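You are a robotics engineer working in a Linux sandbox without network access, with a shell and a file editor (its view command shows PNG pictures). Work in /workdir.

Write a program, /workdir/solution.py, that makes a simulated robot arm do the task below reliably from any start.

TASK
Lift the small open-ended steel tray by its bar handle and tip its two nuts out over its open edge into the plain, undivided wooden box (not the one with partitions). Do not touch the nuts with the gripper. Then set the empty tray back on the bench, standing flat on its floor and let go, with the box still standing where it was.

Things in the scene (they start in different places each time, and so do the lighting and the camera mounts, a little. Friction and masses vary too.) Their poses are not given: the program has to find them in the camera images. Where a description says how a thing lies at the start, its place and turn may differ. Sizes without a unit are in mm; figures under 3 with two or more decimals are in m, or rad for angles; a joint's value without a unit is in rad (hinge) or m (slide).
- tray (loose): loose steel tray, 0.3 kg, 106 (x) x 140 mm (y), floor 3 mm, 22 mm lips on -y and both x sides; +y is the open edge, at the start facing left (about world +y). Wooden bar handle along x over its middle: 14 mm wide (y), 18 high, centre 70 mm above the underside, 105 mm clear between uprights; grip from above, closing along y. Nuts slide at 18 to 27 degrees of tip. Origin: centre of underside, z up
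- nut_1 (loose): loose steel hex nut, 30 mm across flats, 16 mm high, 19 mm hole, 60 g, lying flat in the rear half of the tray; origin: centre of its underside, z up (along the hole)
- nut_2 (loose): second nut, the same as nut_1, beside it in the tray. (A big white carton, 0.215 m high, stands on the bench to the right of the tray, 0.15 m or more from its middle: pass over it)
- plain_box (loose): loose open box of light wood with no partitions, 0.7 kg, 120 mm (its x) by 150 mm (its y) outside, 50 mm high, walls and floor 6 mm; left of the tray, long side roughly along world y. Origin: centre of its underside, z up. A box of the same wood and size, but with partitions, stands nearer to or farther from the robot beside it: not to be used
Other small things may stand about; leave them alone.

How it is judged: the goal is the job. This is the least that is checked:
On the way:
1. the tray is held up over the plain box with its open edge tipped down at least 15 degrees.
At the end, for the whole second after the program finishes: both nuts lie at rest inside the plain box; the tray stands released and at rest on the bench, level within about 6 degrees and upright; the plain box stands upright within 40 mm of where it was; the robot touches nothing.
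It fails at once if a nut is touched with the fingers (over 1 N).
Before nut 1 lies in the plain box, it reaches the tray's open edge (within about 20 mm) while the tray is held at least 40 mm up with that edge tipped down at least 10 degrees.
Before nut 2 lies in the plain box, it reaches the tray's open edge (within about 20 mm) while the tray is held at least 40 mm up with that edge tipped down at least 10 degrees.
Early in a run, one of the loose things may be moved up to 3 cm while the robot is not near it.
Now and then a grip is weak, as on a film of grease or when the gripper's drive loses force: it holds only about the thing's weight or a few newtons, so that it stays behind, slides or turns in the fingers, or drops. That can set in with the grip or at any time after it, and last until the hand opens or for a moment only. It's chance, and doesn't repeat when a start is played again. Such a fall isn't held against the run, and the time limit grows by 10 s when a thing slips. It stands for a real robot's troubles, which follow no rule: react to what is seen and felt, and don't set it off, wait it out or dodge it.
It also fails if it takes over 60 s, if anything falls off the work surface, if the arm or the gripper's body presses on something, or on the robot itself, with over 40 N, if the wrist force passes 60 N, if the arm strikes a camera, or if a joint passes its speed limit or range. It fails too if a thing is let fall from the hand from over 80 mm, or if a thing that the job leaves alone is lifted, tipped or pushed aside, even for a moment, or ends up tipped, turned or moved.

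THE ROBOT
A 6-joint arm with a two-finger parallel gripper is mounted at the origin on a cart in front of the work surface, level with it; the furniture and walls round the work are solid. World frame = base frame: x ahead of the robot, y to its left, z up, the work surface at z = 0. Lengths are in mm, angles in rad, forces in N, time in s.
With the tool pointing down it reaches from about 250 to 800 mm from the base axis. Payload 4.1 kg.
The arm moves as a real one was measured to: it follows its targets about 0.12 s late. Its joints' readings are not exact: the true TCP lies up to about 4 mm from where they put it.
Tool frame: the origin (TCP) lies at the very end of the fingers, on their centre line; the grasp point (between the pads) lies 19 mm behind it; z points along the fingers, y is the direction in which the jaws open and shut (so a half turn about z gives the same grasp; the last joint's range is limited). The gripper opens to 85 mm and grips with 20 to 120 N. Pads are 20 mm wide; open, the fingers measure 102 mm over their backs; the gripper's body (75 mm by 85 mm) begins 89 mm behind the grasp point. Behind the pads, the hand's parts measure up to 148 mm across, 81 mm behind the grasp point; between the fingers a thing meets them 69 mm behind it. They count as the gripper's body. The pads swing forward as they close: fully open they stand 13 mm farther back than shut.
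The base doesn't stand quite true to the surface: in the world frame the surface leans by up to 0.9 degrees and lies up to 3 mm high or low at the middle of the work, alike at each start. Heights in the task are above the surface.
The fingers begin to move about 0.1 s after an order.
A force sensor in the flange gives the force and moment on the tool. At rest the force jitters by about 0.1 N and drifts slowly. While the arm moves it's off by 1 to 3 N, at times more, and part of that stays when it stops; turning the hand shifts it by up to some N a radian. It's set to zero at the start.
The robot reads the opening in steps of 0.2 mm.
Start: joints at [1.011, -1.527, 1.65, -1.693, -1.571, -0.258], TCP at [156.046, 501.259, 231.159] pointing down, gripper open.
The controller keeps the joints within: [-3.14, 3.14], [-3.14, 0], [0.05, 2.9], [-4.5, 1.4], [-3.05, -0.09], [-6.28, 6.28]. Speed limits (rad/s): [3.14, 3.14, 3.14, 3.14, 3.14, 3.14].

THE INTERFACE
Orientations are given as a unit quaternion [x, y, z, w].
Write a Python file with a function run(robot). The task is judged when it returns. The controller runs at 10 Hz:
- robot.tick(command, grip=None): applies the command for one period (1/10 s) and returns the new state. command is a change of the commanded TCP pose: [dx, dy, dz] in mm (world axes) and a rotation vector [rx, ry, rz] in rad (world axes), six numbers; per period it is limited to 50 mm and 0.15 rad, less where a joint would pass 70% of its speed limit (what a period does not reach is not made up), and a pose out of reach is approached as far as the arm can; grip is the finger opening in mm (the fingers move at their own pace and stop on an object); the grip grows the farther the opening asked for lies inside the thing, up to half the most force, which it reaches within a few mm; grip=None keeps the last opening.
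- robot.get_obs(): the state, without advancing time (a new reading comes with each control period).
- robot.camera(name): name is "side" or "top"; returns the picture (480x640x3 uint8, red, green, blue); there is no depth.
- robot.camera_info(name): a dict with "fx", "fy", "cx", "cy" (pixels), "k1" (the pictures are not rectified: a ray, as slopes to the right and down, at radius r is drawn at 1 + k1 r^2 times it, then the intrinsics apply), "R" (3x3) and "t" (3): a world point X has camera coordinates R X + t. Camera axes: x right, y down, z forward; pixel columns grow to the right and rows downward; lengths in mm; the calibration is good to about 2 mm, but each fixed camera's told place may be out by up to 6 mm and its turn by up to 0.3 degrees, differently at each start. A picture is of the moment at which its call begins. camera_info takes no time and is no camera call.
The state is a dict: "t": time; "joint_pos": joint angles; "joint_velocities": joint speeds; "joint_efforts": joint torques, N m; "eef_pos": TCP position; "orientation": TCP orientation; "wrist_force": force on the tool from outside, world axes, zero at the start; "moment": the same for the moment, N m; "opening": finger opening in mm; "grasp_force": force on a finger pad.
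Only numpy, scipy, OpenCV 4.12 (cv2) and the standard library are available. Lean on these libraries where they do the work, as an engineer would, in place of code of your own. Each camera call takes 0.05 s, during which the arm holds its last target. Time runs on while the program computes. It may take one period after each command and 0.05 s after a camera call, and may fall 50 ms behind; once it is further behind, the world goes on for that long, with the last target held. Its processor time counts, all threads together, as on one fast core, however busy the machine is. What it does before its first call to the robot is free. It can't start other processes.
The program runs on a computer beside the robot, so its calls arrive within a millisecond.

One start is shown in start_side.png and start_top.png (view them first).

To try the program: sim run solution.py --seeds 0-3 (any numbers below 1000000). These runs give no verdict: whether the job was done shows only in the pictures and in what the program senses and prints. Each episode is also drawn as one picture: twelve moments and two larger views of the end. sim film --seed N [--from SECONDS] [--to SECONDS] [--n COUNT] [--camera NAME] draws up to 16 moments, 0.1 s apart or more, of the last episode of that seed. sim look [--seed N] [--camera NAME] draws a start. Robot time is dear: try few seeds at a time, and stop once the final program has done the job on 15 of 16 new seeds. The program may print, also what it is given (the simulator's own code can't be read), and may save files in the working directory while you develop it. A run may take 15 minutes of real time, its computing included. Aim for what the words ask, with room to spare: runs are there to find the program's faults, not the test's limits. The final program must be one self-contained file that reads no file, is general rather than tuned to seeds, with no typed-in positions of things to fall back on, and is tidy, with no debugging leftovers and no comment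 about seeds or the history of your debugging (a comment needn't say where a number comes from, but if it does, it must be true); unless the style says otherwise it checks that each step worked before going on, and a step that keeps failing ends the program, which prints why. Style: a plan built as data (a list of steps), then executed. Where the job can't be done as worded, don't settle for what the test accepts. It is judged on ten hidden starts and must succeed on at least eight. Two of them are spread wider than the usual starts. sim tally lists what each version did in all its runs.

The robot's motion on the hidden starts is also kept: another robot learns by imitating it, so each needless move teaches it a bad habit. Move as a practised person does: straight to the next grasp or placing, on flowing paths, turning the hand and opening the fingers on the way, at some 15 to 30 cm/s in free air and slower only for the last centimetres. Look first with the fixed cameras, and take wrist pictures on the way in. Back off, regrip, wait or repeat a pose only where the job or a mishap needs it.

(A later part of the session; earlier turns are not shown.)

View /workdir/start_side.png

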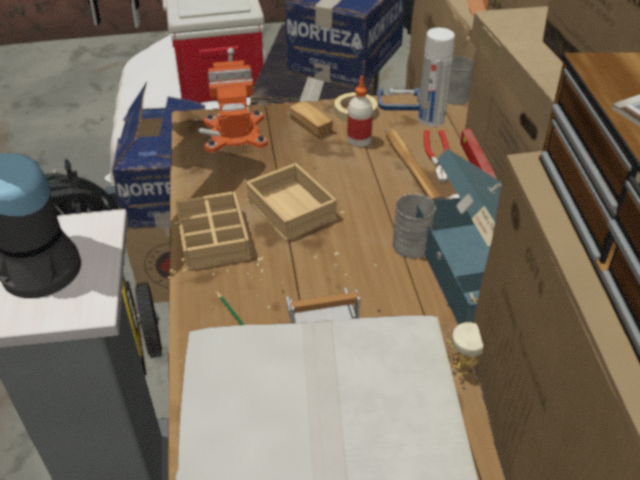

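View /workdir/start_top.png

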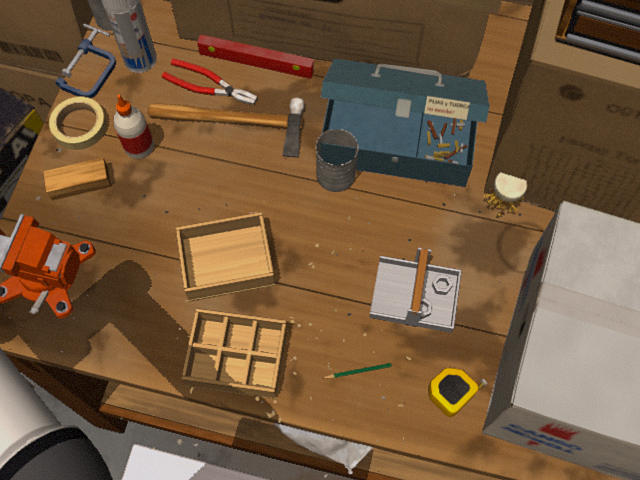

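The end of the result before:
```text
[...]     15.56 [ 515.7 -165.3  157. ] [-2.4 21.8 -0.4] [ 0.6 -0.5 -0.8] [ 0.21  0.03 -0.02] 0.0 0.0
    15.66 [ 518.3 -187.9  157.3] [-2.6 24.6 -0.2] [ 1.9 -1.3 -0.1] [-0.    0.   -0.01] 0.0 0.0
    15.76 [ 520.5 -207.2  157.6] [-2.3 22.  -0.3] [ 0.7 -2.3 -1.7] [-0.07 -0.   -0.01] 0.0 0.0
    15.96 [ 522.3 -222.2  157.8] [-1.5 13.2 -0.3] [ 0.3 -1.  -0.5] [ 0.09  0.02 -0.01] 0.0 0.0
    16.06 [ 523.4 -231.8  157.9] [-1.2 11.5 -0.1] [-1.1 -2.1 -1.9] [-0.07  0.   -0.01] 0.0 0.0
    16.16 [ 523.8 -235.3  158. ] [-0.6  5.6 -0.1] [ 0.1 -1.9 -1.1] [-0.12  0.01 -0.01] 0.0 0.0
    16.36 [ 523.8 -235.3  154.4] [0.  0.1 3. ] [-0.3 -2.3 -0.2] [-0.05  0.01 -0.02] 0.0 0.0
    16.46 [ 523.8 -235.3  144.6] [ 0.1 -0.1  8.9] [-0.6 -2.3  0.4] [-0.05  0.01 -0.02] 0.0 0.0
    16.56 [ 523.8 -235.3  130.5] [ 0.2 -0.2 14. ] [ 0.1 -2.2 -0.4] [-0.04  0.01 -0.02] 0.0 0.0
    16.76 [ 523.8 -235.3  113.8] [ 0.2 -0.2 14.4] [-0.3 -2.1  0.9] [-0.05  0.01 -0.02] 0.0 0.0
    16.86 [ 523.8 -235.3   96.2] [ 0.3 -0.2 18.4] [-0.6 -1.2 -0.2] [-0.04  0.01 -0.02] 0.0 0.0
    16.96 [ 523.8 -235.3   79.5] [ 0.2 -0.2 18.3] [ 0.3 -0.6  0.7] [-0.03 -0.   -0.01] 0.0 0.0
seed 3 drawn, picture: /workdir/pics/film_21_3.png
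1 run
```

View /workdir/pics/film_21_3.png

```bash
cd /workdir; sed -i 's/^        return o$/        if k[0]>50 and o["opening"]<5: raise SystemExit\n        return o/' t1.py; sim run t1.py --seeds 0 | awk 'NR<4 || NR>40'
```

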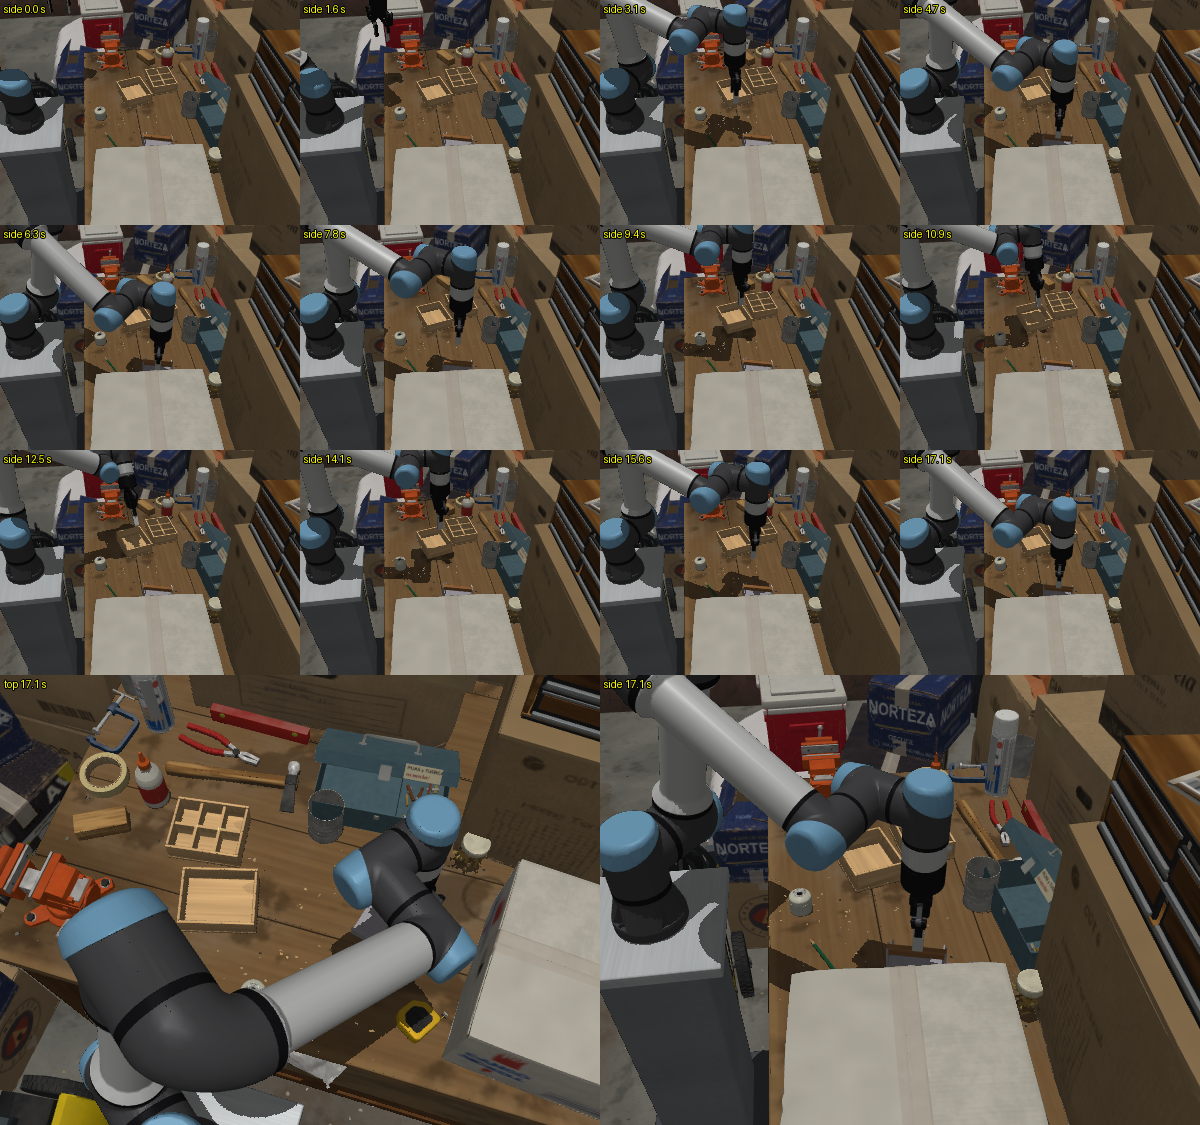

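```text
seed 0: stopped at 20.56 s: the program stopped with an error, or used up its computing time (20.56 s, 0.11 s of it while the program computed)
  peaks (forces smoothed over 0.04 s; joint_speed as a share of its limit): {'wrist_N': 21.5, 'joint_speed': 0.3}
  printed:
    5.16 [526.5 -79.5  51.1] [ 0.1 -0.   9.6] [ 2.3 -4.4 -1. ] [-0.14 -0.1  -0.04] 59.9 0.0
    5.26 [526.5 -79.5  48. ] [-0.1  0.   4.8] [ 4.2 -4.5 -0.2] [-0.15 -0.14 -0.04] 59.9 0.0
    5.46 [526.5 -79.5  48. ] [-0.1  0.   0.1] [ 3.8 -4.1  0. ] [-0.14 -0.13 -0.04] 59.9 0.0
    5.56 [526.5 -79.5  48. ] [-0. -0.  0.] [ 4.2 -3.8 -0. ] [-0.14 -0.14 -0.04] 46.7 0.0
    5.66 [526.5 -79.5  48. ] [-0.  0. -0.] [ 4.3 -3.8 -0.2] [-0.15 -0.13 -0.04] 31.6 0.0
    5.76 [526.5 -79.5  48. ] [ 0. -0. -0.] [ 4.1 -3.8 -0.2] [-0.14 -0.14 -0.04] 16.6 0.0
    5.86 [526.5 -79.5  48. ] [ 0.2 -0.   0.3] [ 2.8 -2.   4. ] [ 0.02  0.19 -0.1 ] 11.3 60.8
    5.96 [526.5 -79.5  48. ] [ 0.2 -0.   0.3] [ 2.6 -2.   3.5] [ 0.02  0.17 -0.11] 11.3 60.8
    6.06 [526.5 -79.5  48. ] [ 0.2 -0.   0.3] [ 2.8 -2.3  3.9] [ 0.02  0.18 -0.1 ] 11.3 60.8
    6.16 [526.5 -79.5  48. ] [ 0.2 -0.   0.3] [ 2.9 -2.2  3.9] [ 0.02  0.18 -0.11] 11.3 60.8
    6.26 [526.5 -79.5  48. ] [ 0.2 -0.   0.3] [ 2.8 -2.2  3.8] [ 0.03  0.17 -0.12] 11.3 60.8
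    6.36 [526.5 -79.5  51.8] [-0.1  0.  -3.1] [ 4.3 -3.8 -4.3] [-0.22 -0.2  -0.04] 11.3 59.9
    6.46 [526.5 -79.5  61.9] [-0.4  0.2 -9.6] [ 3.7 -3.6 -5.4] [-0.12 -0.15 -0.05] 11.3 59.8
    6.56 [526.5 -79.5  76.5] [ -0.4   0.1 -15. ] [ 2.6 -4.7 -5.7] [-0.13 -0.14 -0.03] 11.3 59.8
    6.76 [526.5 -79.5  93.9] [ -0.4   0.2 -15.3] [ 3.  -3.6 -6.2] [-0.11 -0.09 -0.03] 11.3 59.8
    6.86 [526.5 -79.5 112.1] [ -0.3   0.1 -19.6] [ 4.2 -3.5 -3.9] [-0.13 -0.17 -0.04] 11.3 59.8
    6.96 [526.5 -79.5 129.5] [ -0.1   0.  -19.5] [ 3.3 -4.2 -4.2] [-0.15 -0.16 -0.04] 11.3 59.8
    7.16 [526.5 -79.5 144.1] [ -0.2   0.1 -13.2] [ 4.4 -2.9 -4.6] [-0.13 -0.13 -0.05] 11.3 59.8
    7.26 [526.5 -79.5 154.2] [ -0.1   0.1 -12.1] [ 3.9 -3.2 -4.4] [-0.15 -0.19 -0.04] 11.3 59.8
    7.36 [526.5 -79.5 158. ] [ 0.   0.  -6.2] [ 4.2 -3.6 -3.2] [-0.14 -0.18 -0.04] 11.3 59.8
    7.56 [527.5 -78.1 157.9] [-0.9 -1.1 -0.5] [ 4.7 -3.4 -4.2] [-0.16 -0.17 -0.05] 11.3 59.8
    7.66 [530.3 -74.  157.8] [-2.6 -3.6 -0.2] [ 4.1 -3.9 -4.4] [-0.2  -0.16 -0.04] 11.3 59.8
    7.76 [534.5 -67.7 157.6] [-4.3 -6.1 -0.1] [ 3.9 -3.7 -3.7] [-0.2  -0.14 -0.04] 11.3 59.8
    7.96 [540.  -59.7 157.3] [-4.9 -6.8 -0.1] [ 2.7 -5.1 -4. ] [-0.32 -0.05 -0.02] 11.3 59.8
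    8.06 [546.5 -50.2 157. ] [-6.7 -9.7 -0. ] [ 4.2 -4.3 -4.6] [-0.23 -0.14 -0.05] 11.3 59.8
    8.16 [553.6 -39.7 156.6] [ -7.7 -11.1   0.1] [ 3.6 -5.  -4.4] [-0.21 -0.16 -0.05] 11.3 59.8
    8.36 [561.2 -28.6 156.2] [-6.7 -9.5 -0.1] [ 3.3 -7.1 -4.2] [-0.38 -0.05 -0.05] 11.3 59.8
    8.46 [568.9 -17.3 155.8] [ -8.2 -11.9   0.1] [ 3.8 -5.2 -3.8] [-0.24 -0.16 -0.04] 11.3 59.8
    8.56 [576.4  -6.2 155.4] [ -8.4 -12.2   0.1] [ 3.9 -5.4 -3.8] [-0.18 -0.16 -0.05] 11.3 59.8
    8.76 [583.6   4.3 155. ] [-6.4 -9.1 -0.1] [ 5.  -6.  -4.4] [-0.39 -0.07 -0.06] 11.3 59.8
    8.86 [590.   13.8 154.7] [ -7.1 -10.3   0. ] [ 3.8 -5.9 -4.7] [-0.22 -0.18 -0.06] 11.3 59.8
    8.96 [595.5  21.9 154.4] [-6.4 -9.2 -0. ] [ 3.8 -6.8 -4.1] [-0.2  -0.2  -0.06] 11.3 59.8
    9.16 [599.8  28.1 154.2] [-4.  -5.5 -0.2] [ 4.3 -6.  -3.9] [-0.3  -0.12 -0.06] 11.3 59.8
    9.26 [602.6  32.2 154.1] [-3.5 -4.8 -0.2] [ 4.2 -5.9 -3.3] [-0.18 -0.21 -0.05] 11.3 59.8
    9.36 [603.6  33.6 154. ] [-1.8 -2.3 -0.3] [ 5.3 -4.8 -4.6] [-0.14 -0.25 -0.07] 11.3 59.8
    9.56 [603.7  34.5 152. ] [-0.4 -0.8  1.2] [ 4.3 -6.6 -4.1] [-0.27 -0.17 -0.07] 11.3 59.8
    9.66 [604.2  36.5 147.1] [-0.6 -2.1  4.1] [ 4.3 -8.  -3.1] [-0.28 -0.18 -0.06] 11.3 59.8
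    9.76 [604.8  39.2 140.8] [-0.8 -3.   6. ] [ 4.5 -6.7 -3.5] [-0.13 -0.21 -0.05] 11.3 59.8
    9.96 [605.4  42.  134.4] [-0.7 -2.4  5. ] [ 3.5 -7.9 -3.4] [-0.08 -0.24 -0.03] 11.3 59.9
    10.06 [605.8  44.  129.5] [-0.7 -2.5  5.1] [ 5.2 -4.7 -3.6] [ 0.22 -0.3  -0.03] 11.3 59.8
    10.16 [606.   44.9 127.5] [-0.6 -1.1  2.4] [ 4.3 -5.  -4.8] [ 0.39 -0.32 -0.02] 11.3 59.8
    10.36 [606.1  45.2 127.7] [-0.4 -0.2 -0.6] [ 4.3 -7.  -3.6] [ 0.35 -0.31 -0.02] 11.3 59.8
    10.46 [606.3  46.3 128.4] [-0.5 -0.9 -1. ] [ 4.4 -6.1 -4.4] [ 0.38 -0.32 -0.01] 11.3 59.8
    10.56 [606.7  47.9 129.4] [-0.6 -1.7 -1.4] [ 4.1 -6.3 -3.8] [ 0.4  -0.32 -0.01] 11.3 59.8
    10.76 [607.1  50.  130.7] [-0.6 -1.8 -1.5] [ 3.3 -7.4 -3.6] [ 0.42 -0.31 -0.01] 11.3 59.8
    10.86 [607.6  52.5 132.3] [-0.8 -2.6 -2. ] [ 3.8 -6.5 -4.2] [ 0.55 -0.35  0.01] 11.3 59.8
    10.96 [608.2  55.2 134. ] [-0.9 -3.  -2.3] [ 5.1 -6.3 -5.1] [ 0.66 -0.39  0.  ] 11.3 59.8
    11.16 [608.9  58.1 135.8] [-0.8 -2.4 -2. ] [ 3.1 -6.8 -5.3] [ 0.7  -0.37  0.03] 11.3 59.8
    11.26 [609.5  61.  137.7] [-0.9 -3.2 -2.4] [ 3.2 -7.4 -4.2] [ 0.85 -0.39  0.03] 11.3 59.8
    11.36 [610.1  63.9 139.5] [-1.  -3.2 -2.4] [ 3.6 -6.7 -4.5] [ 0.99 -0.42  0.04] 11.3 59.8
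    11.56 [610.7  66.6 141.2] [-0.7 -2.3 -1.9] [ 3.7 -7.2 -4.1] [ 1.   -0.44  0.05] 11.3 59.8
    11.66 [611.2  69.1 142.7] [-0.8 -2.7 -2.1] [ 4.3 -7.1 -3.8] [ 1.1  -0.46  0.06] 11.3 59.8
    11.76 [611.7  71.2 144.1] [-0.7 -2.4 -1.9] [ 3.8 -7.2 -3.1] [ 1.11 -0.44  0.06] 11.3 59.9
    11.96 [612.   72.8 145.1] [-0.4 -1.3 -1.2] [ 5.2 -6.9 -3.7] [ 1.14 -0.48  0.07] 11.3 59.9
    12.06 [612.3  73.9 145.7] [-0.4 -1.2 -1.1] [ 4.4 -6.  -3.9] [ 1.22 -0.46  0.07]Traceback (most recent call last):
      File "/workdir/t1.py", line 33, in run
        pickle.dump(dict(L=L,top=robot.camera_info('top'),side=robot.camera_info('side')),open('/workdir/t1.pkl','wb'))
        ~~~~~~~~~~~^^^^^^^^^^^^^^^^^^^^^^^^^^^^^^^^^^^^^^^^^^^^^^^^^^^^^^^^^^^^^^^^^^^^^^^^^^^^^^^^^^^^^^^^^^^^^^^^^^^^
    OSError: [Errno 27] File too large
     11.3 59.8
    12.16 [612.4  74.3 146. ] [-0.2 -0.5 -0.7] [ 4.3 -5.9 -3.6] [ 1.26 -0.48  0.07] 11.3 59.8
    12.36 [612.4  74.3 146. ] [-0.1  0.1 -0.4] [ 3.8 -6.  -3.4] [ 1.26 -0.45  0.07] 11.3 59.8
    12.46 [612.4  74.3 146. ] [-0.1  0.1 -0.3] [ 3.3 -5.9 -3.3] [ 1.26 -0.45  0.07] 11.3 59.8
    12.56 [612.4  74.3 146. ] [-0.1  0.1 -0.3] [ 3.7 -6.  -3.1] [ 1.26 -0.47  0.08] 11.3 59.8
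    12.76 [612.4  74.3 146. ] [-0.1  0.1 -0.3] [ 3.8 -6.1 -2.9] [ 1.25 -0.46  0.07] 11.3 59.8
    12.86 [612.4  74.3 146. ] [-0.1  0.1 -0.3] [ 3.8 -6.  -3.3] [ 1.25 -0.46  0.07] 11.3 59.8
    12.96 [612.4  74.3 146. ] [-0.1  0.1 -0.3] [ 4.  -5.9 -3. ] [ 1.25 -0.46  0.07] 11.3 59.8
    13.16 [612.1  72.9 146.3] [ 0.1  1.3 -0.7] [ 4.2 -5.7 -3.3] [ 1.32 -0.49  0.07] 11.3 59.8
    13.26 [611.2  69.1 147. ] [ 0.5  3.7 -1.4] [ 3.9 -5.6 -4.2] [ 1.32 -0.47  0.06] 11.3 59.8
    13.36 [610.1  63.7 148.1] [ 0.8  5.6 -1.9] [ 4.9 -5.4 -3.5] [ 1.19 -0.47  0.05] 11.3 59.9
    13.56 [608.7  57.3 149.3] [ 0.9  5.6 -1.7] [ 4.3 -4.4 -4.2] [ 1.14 -0.45  0.03] 11.3 59.8
    13.66 [607.2  50.6 150.7] [ 1.   7.3 -2.4] [ 4.3 -5.3 -3. ] [ 0.76 -0.38  0.02] 11.3 59.9
    13.76 [605.8  44.2 151.9] [ 0.9  7.  -2.4] [ 4.1 -5.8 -3.2] [ 0.45 -0.33  0.  ] 11.3 59.8
    13.96 [604.7  38.7 153. ] [ 0.7  4.6 -1.3] [ 2.7 -4.1 -1.9] [ 0.39 -0.28 -0.03] 11.3 59.8
    14.06 [603.9  35.  153.7] [ 0.6  4.4 -1.4] [ 3.7 -4.6 -2.5] [-0.01 -0.19 -0.04] 11.3 59.8
    14.16 [603.6  33.6 154. ] [ 0.2  1.9 -0.8] [ 4.2 -6.1 -2.5] [-0.25 -0.18 -0.06] 11.3 59.8
    14.36 [602.6  32.2 154.1] [ 0.7  1.  -0.3] [ 4.3 -5.7 -3.1] [-0.19 -0.2  -0.06] 11.3 59.8
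    14.46 [599.8  28.1 154.2] [ 2.3  3.6 -0.4] [ 4.6 -5.9 -3.2] [-0.17 -0.22 -0.07] 11.3 59.8
    14.56 [595.5  21.9 154.4] [ 4.   6.1 -0.5] [ 4.4 -5.7 -3.3] [-0.17 -0.19 -0.06] 11.3 59.8
    14.76 [590.   13.8 154.7] [ 4.5  6.9 -0.5] [ 5.1 -4.7 -3.2] [-0.07 -0.27 -0.07] 11.3 59.8
    14.86 [583.6   4.3 155. ] [ 6.4  9.7 -0.6] [ 3.9 -5.5 -3.2] [-0.13 -0.21 -0.06] 11.3 59.8
    14.96 [576.4  -6.2 155.4] [ 7.4 11.1 -0.7] [ 3.9 -4.7 -2.3] [-0.14 -0.19 -0.05] 11.3 59.8
    15.16 [568.9 -17.3 155.8] [ 6.4  9.5 -0.5] [ 4.3 -4.  -3.4] [-0.04 -0.28 -0.06] 11.3 59.8
    15.26 [561.2 -28.6 156.2] [ 8.  11.9 -0.7] [ 4.1 -4.7 -3.4] [-0.14 -0.19 -0.06] 11.3 59.8
    15.36 [553.6 -39.7 156.6] [ 8.2 12.1 -0.7] [ 4.7 -5.2 -3.5] [-0.17 -0.17 -0.05] 11.3 59.8
    15.56 [546.5 -50.2 157. ] [ 6.1  9.1 -0.5] [ 5.4 -4.4 -2.8] [-0.02 -0.29 -0.05] 11.3 59.8
    15.66 [540.  -59.7 157.3] [ 6.9 10.2 -0.6] [ 6.  -4.2 -3.8] [-0.12 -0.2  -0.05] 11.3 59.8
    15.76 [534.5 -67.7 157.6] [ 6.2  9.2 -0.5] [ 5.4 -3.4 -3.4] [-0.16 -0.15 -0.04] 11.3 59.8
    15.96 [530.3 -74.  157.8] [ 3.6  5.5 -0.4] [ 4.8 -2.7 -2.9] [-0.04 -0.24 -0.05] 11.3 59.8
    16.06 [527.5 -78.1 157.9] [ 3.2  4.8 -0.4] [ 4.7 -3.8 -3. ] [-0.13 -0.15 -0.04] 11.3 59.8
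    16.16 [526.5 -79.5 158. ] [ 1.5  2.4 -0.3] [ 3.9 -3.7 -3.2] [-0.19 -0.12 -0.04] 11.3 59.8
    16.36 [526.5 -79.5 154.4] [0.  0.1 2.8] [ 3.8 -3.7 -2. ] [-0.14 -0.14 -0.03] 11.3 59.8
    16.46 [526.5 -79.5 144.6] [0.  0.  8.7] [ 4.3 -4.1 -1.3] [-0.15 -0.19 -0.06] 11.3 59.8
    16.56 [526.5 -79.5 130.5] [ 0.1 -0.  13.7] [ 3.7 -4.  -2.2] [-0.14 -0.18 -0.04] 11.3 59.8
    16.76 [526.5 -79.5 113.8] [ 0.1 -0.1 14.1] [ 4.  -3.  -1.3] [-0.15 -0.2  -0.04] 11.3 59.8
    16.86 [526.5 -79.5  96.2] [ 0.2 -0.1 18.2] [ 4.8 -3.9 -1.9] [-0.13 -0.16 -0.05] 11.3 59.8
    16.96 [526.5 -79.5  79.5] [ 0.1 -0.  18.1] [ 3.3 -4.6 -2.7] [-0.15 -0.14 -0.04] 11.3 59.8
    17.16 [526.5 -79.5  65.4] [ 0.   0.  12.1] [ 3.7 -3.3 -1. ] [-0.16 -0.19 -0.04] 11.3 59.8
    17.26 [526.5 -79.5  55.6] [-0.   0.  11.1] [ 4.1 -4.1 -3.1] [-0.16 -0.15 -0.04] 11.3 59.8
    17.36 [526.5 -79.5  52. ] [-0.3  0.1  5.4] [ 3.5 -4.2 -3.7] [-0.15 -0.15 -0.04] 11.3 59.8
    17.56 [526.5 -79.5  51.5] [-0.2  0.1  0.4] [ 3.2 -4.6 -3.8] [-0.17 -0.14 -0.04] 11.3 59.8
    17.66 [526.5 -79.5  51. ] [-0.2  0.1  0.3] [ 3.1 -4.1 -3.7] [-0.18 -0.13 -0.04] 11.3 59.8
    17.76 [526.5 -79.5  50.5] [-0.2  0.1  0.3] [ 3.  -3.6 -3.1] [-0.15 -0.14 -0.02] 11.3 59.8
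    17.86 [526.5 -79.5  50. ] [-0.2  0.1  0.3] [ 3.5 -3.  -3.5] [-0.13 -0.13 -0.03] 11.3 59.8
    17.96 [526.5 -79.5  49.5] [-0.2  0.1  0.3] [ 3.8 -3.5 -2.9] [-0.14 -0.15 -0.04] 11.3 59.8
    18.06 [526.5 -79.5  49. ] [-0.1  0.1  0.4] [ 4.3 -3.  -0.7] [-0.08 -0.1  -0.05] 11.3 60.0
    18.16 [526.5 -79.5  48.5] [0.  0.  0.6] [ 3.6 -2.   2.4] [ 0.03  0.07 -0.08] 11.3 60.3
    18.26 [526.5 -79.5  48. ] [0.1 0.  0.8] [ 2.7 -1.6  5. ] [ 0.1   0.21 -0.09] 11.3 60.7
    18.36 [526.5 -79.5  47.5] [0.3 0.  0.9] [ 2.4 -1.1  7.9] [ 0.2   0.33 -0.11] 11.3 61.1
    18.46 [526.5 -79.5  47. ] [ 0.4 -0.   1.2] [-0.5 -0.5 15.8] [ 0.4   1.17 -0.13] 11.3 62.0
    18.56 [526.5 -79.5  47. ] [ 0.6 -0.1  1.2] [-2.2 -0.2 20.3] [ 0.47  1.62 -0.13] 11.3 62.5
    18.66 [526.5 -79.5  47. ] [ 0.6 -0.2  1.2] [-1.8 -0.1 20. ] [ 0.48  1.66 -0.12] 11.3 62.5
    18.76 [526.5 -79.5  47. ] [ 0.6 -0.2  1.2] [-2.2  0.  20.4] [ 0.49  1.66 -0.13] 11.3 62.5
    18.86 [526.5 -79.5  47. ] [ 0.6 -0.2  1.2] [-2.1  0.1 20.6] [ 0.5   1.66 -0.13] 11.3 62.5
    18.96 [526.5 -79.5  47. ] [0.1 0.  0.2] [ 4.7 -4.3 -0.1] [-0.16 -0.16 -0.05] 24.8 0.0
    19.06 [526.5 -79.5  47. ] [ 0. -0.  0.] [ 4.4 -4.3  0.2] [-0.16 -0.16 -0.05] 39.7 0.0
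    19.16 [526.5 -79.5  47. ] [ 0.  0. -0.] [ 4.5 -4.1  0. ] [-0.16 -0.16 -0.05] 54.6 0.0
    19.26 [526.5 -79.5  47. ] [ 0. -0. -0.] [ 4.6 -4.  -0.2] [-0.16 -0.16 -0.05] 59.9 0.0
    19.36 [526.5 -79.5  47. ] [-0. -0. -0.] [ 4.3 -4.1 -0.5] [-0.15 -0.16 -0.05] 59.9 0.0
    19.46 [526.5 -79.5  50.1] [-0.1  0.  -2.6] [ 4.5 -3.7 -0.2] [-0.15 -0.16 -0.05] 59.9 0.0
    19.56 [526.5 -79.5  58.4] [-0.2  0.  -7.6] [ 5.1 -3.3 -0.7] [-0.11 -0.16 -0.05] 59.9 0.0
    19.76 [526.5 -79.5  70.3] [ -0.2   0.  -10.3] [ 3.7 -3.9 -1.8] [-0.15 -0.12 -0.05] 59.9 0.0
    19.86 [526.5 -79.5  84.5] [ -0.1   0.  -14.6] [ 3.6 -4.  -1.6] [-0.14 -0.14 -0.04] 59.9 0.0
    19.96 [526.5 -79.5  99.5] [  0.   -0.  -16.1] [ 3.9 -3.6  0. ] [-0.13 -0.14 -0.04] 59.9 0.0
    20.16 [526.5 -79.5 113.7] [ -0.1   0.  -12.4] [ 4.3 -4.6 -1.7] [-0.15 -0.14 -0.05] 59.9 0.0
    20.26 [526.5 -79.5 125.6] [  0.   -0.  -13.3] [ 4.5 -3.7 -0.6] [-0.15 -0.15 -0.04] 59.9 0.0
    20.36 [526.5 -79.5 133.9] [  0.2  -0.1 -10. ] [ 3.2 -4.4 -1. ] [-0.18 -0.13 -0.04] 59.9 0.0
    20.56 [526.5 -79.5 137. ] [ 0.1 -0.  -2.9] [ 4.7 -3.7 -0.9] [-0.14 -0.15 -0.04] 59.9 0.0
seed 0 drawn, picture: /workdir/pics/film_22_0.png
1 run
```

View /workdir/pics/film_22_0.png

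```bash
cd /workdir; rm t1.pkl; sim film --seed 0 --from 2 --to 17 --n 16 --camera top; sim film --seed 0 --from 9 --to 14.5 --n 12 --camera side
```

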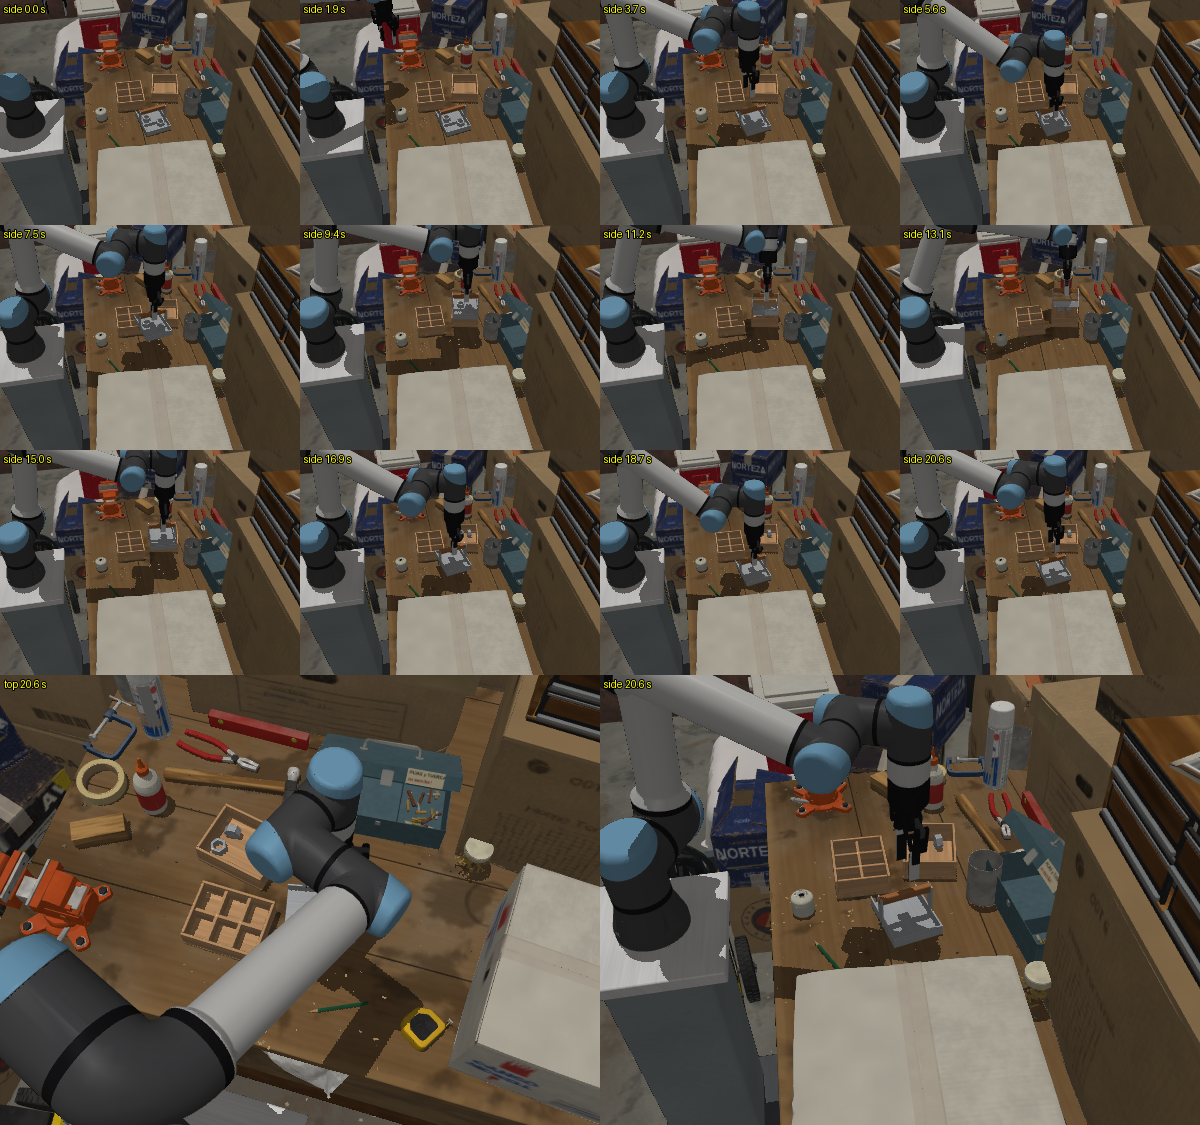

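```text
picture: /workdir/pics/part_0_0.png
picture: /workdir/pics/part_1_0.png
```

View /workdir/pics/part_0_0.png

View /workdir/pics/part_1_0.png

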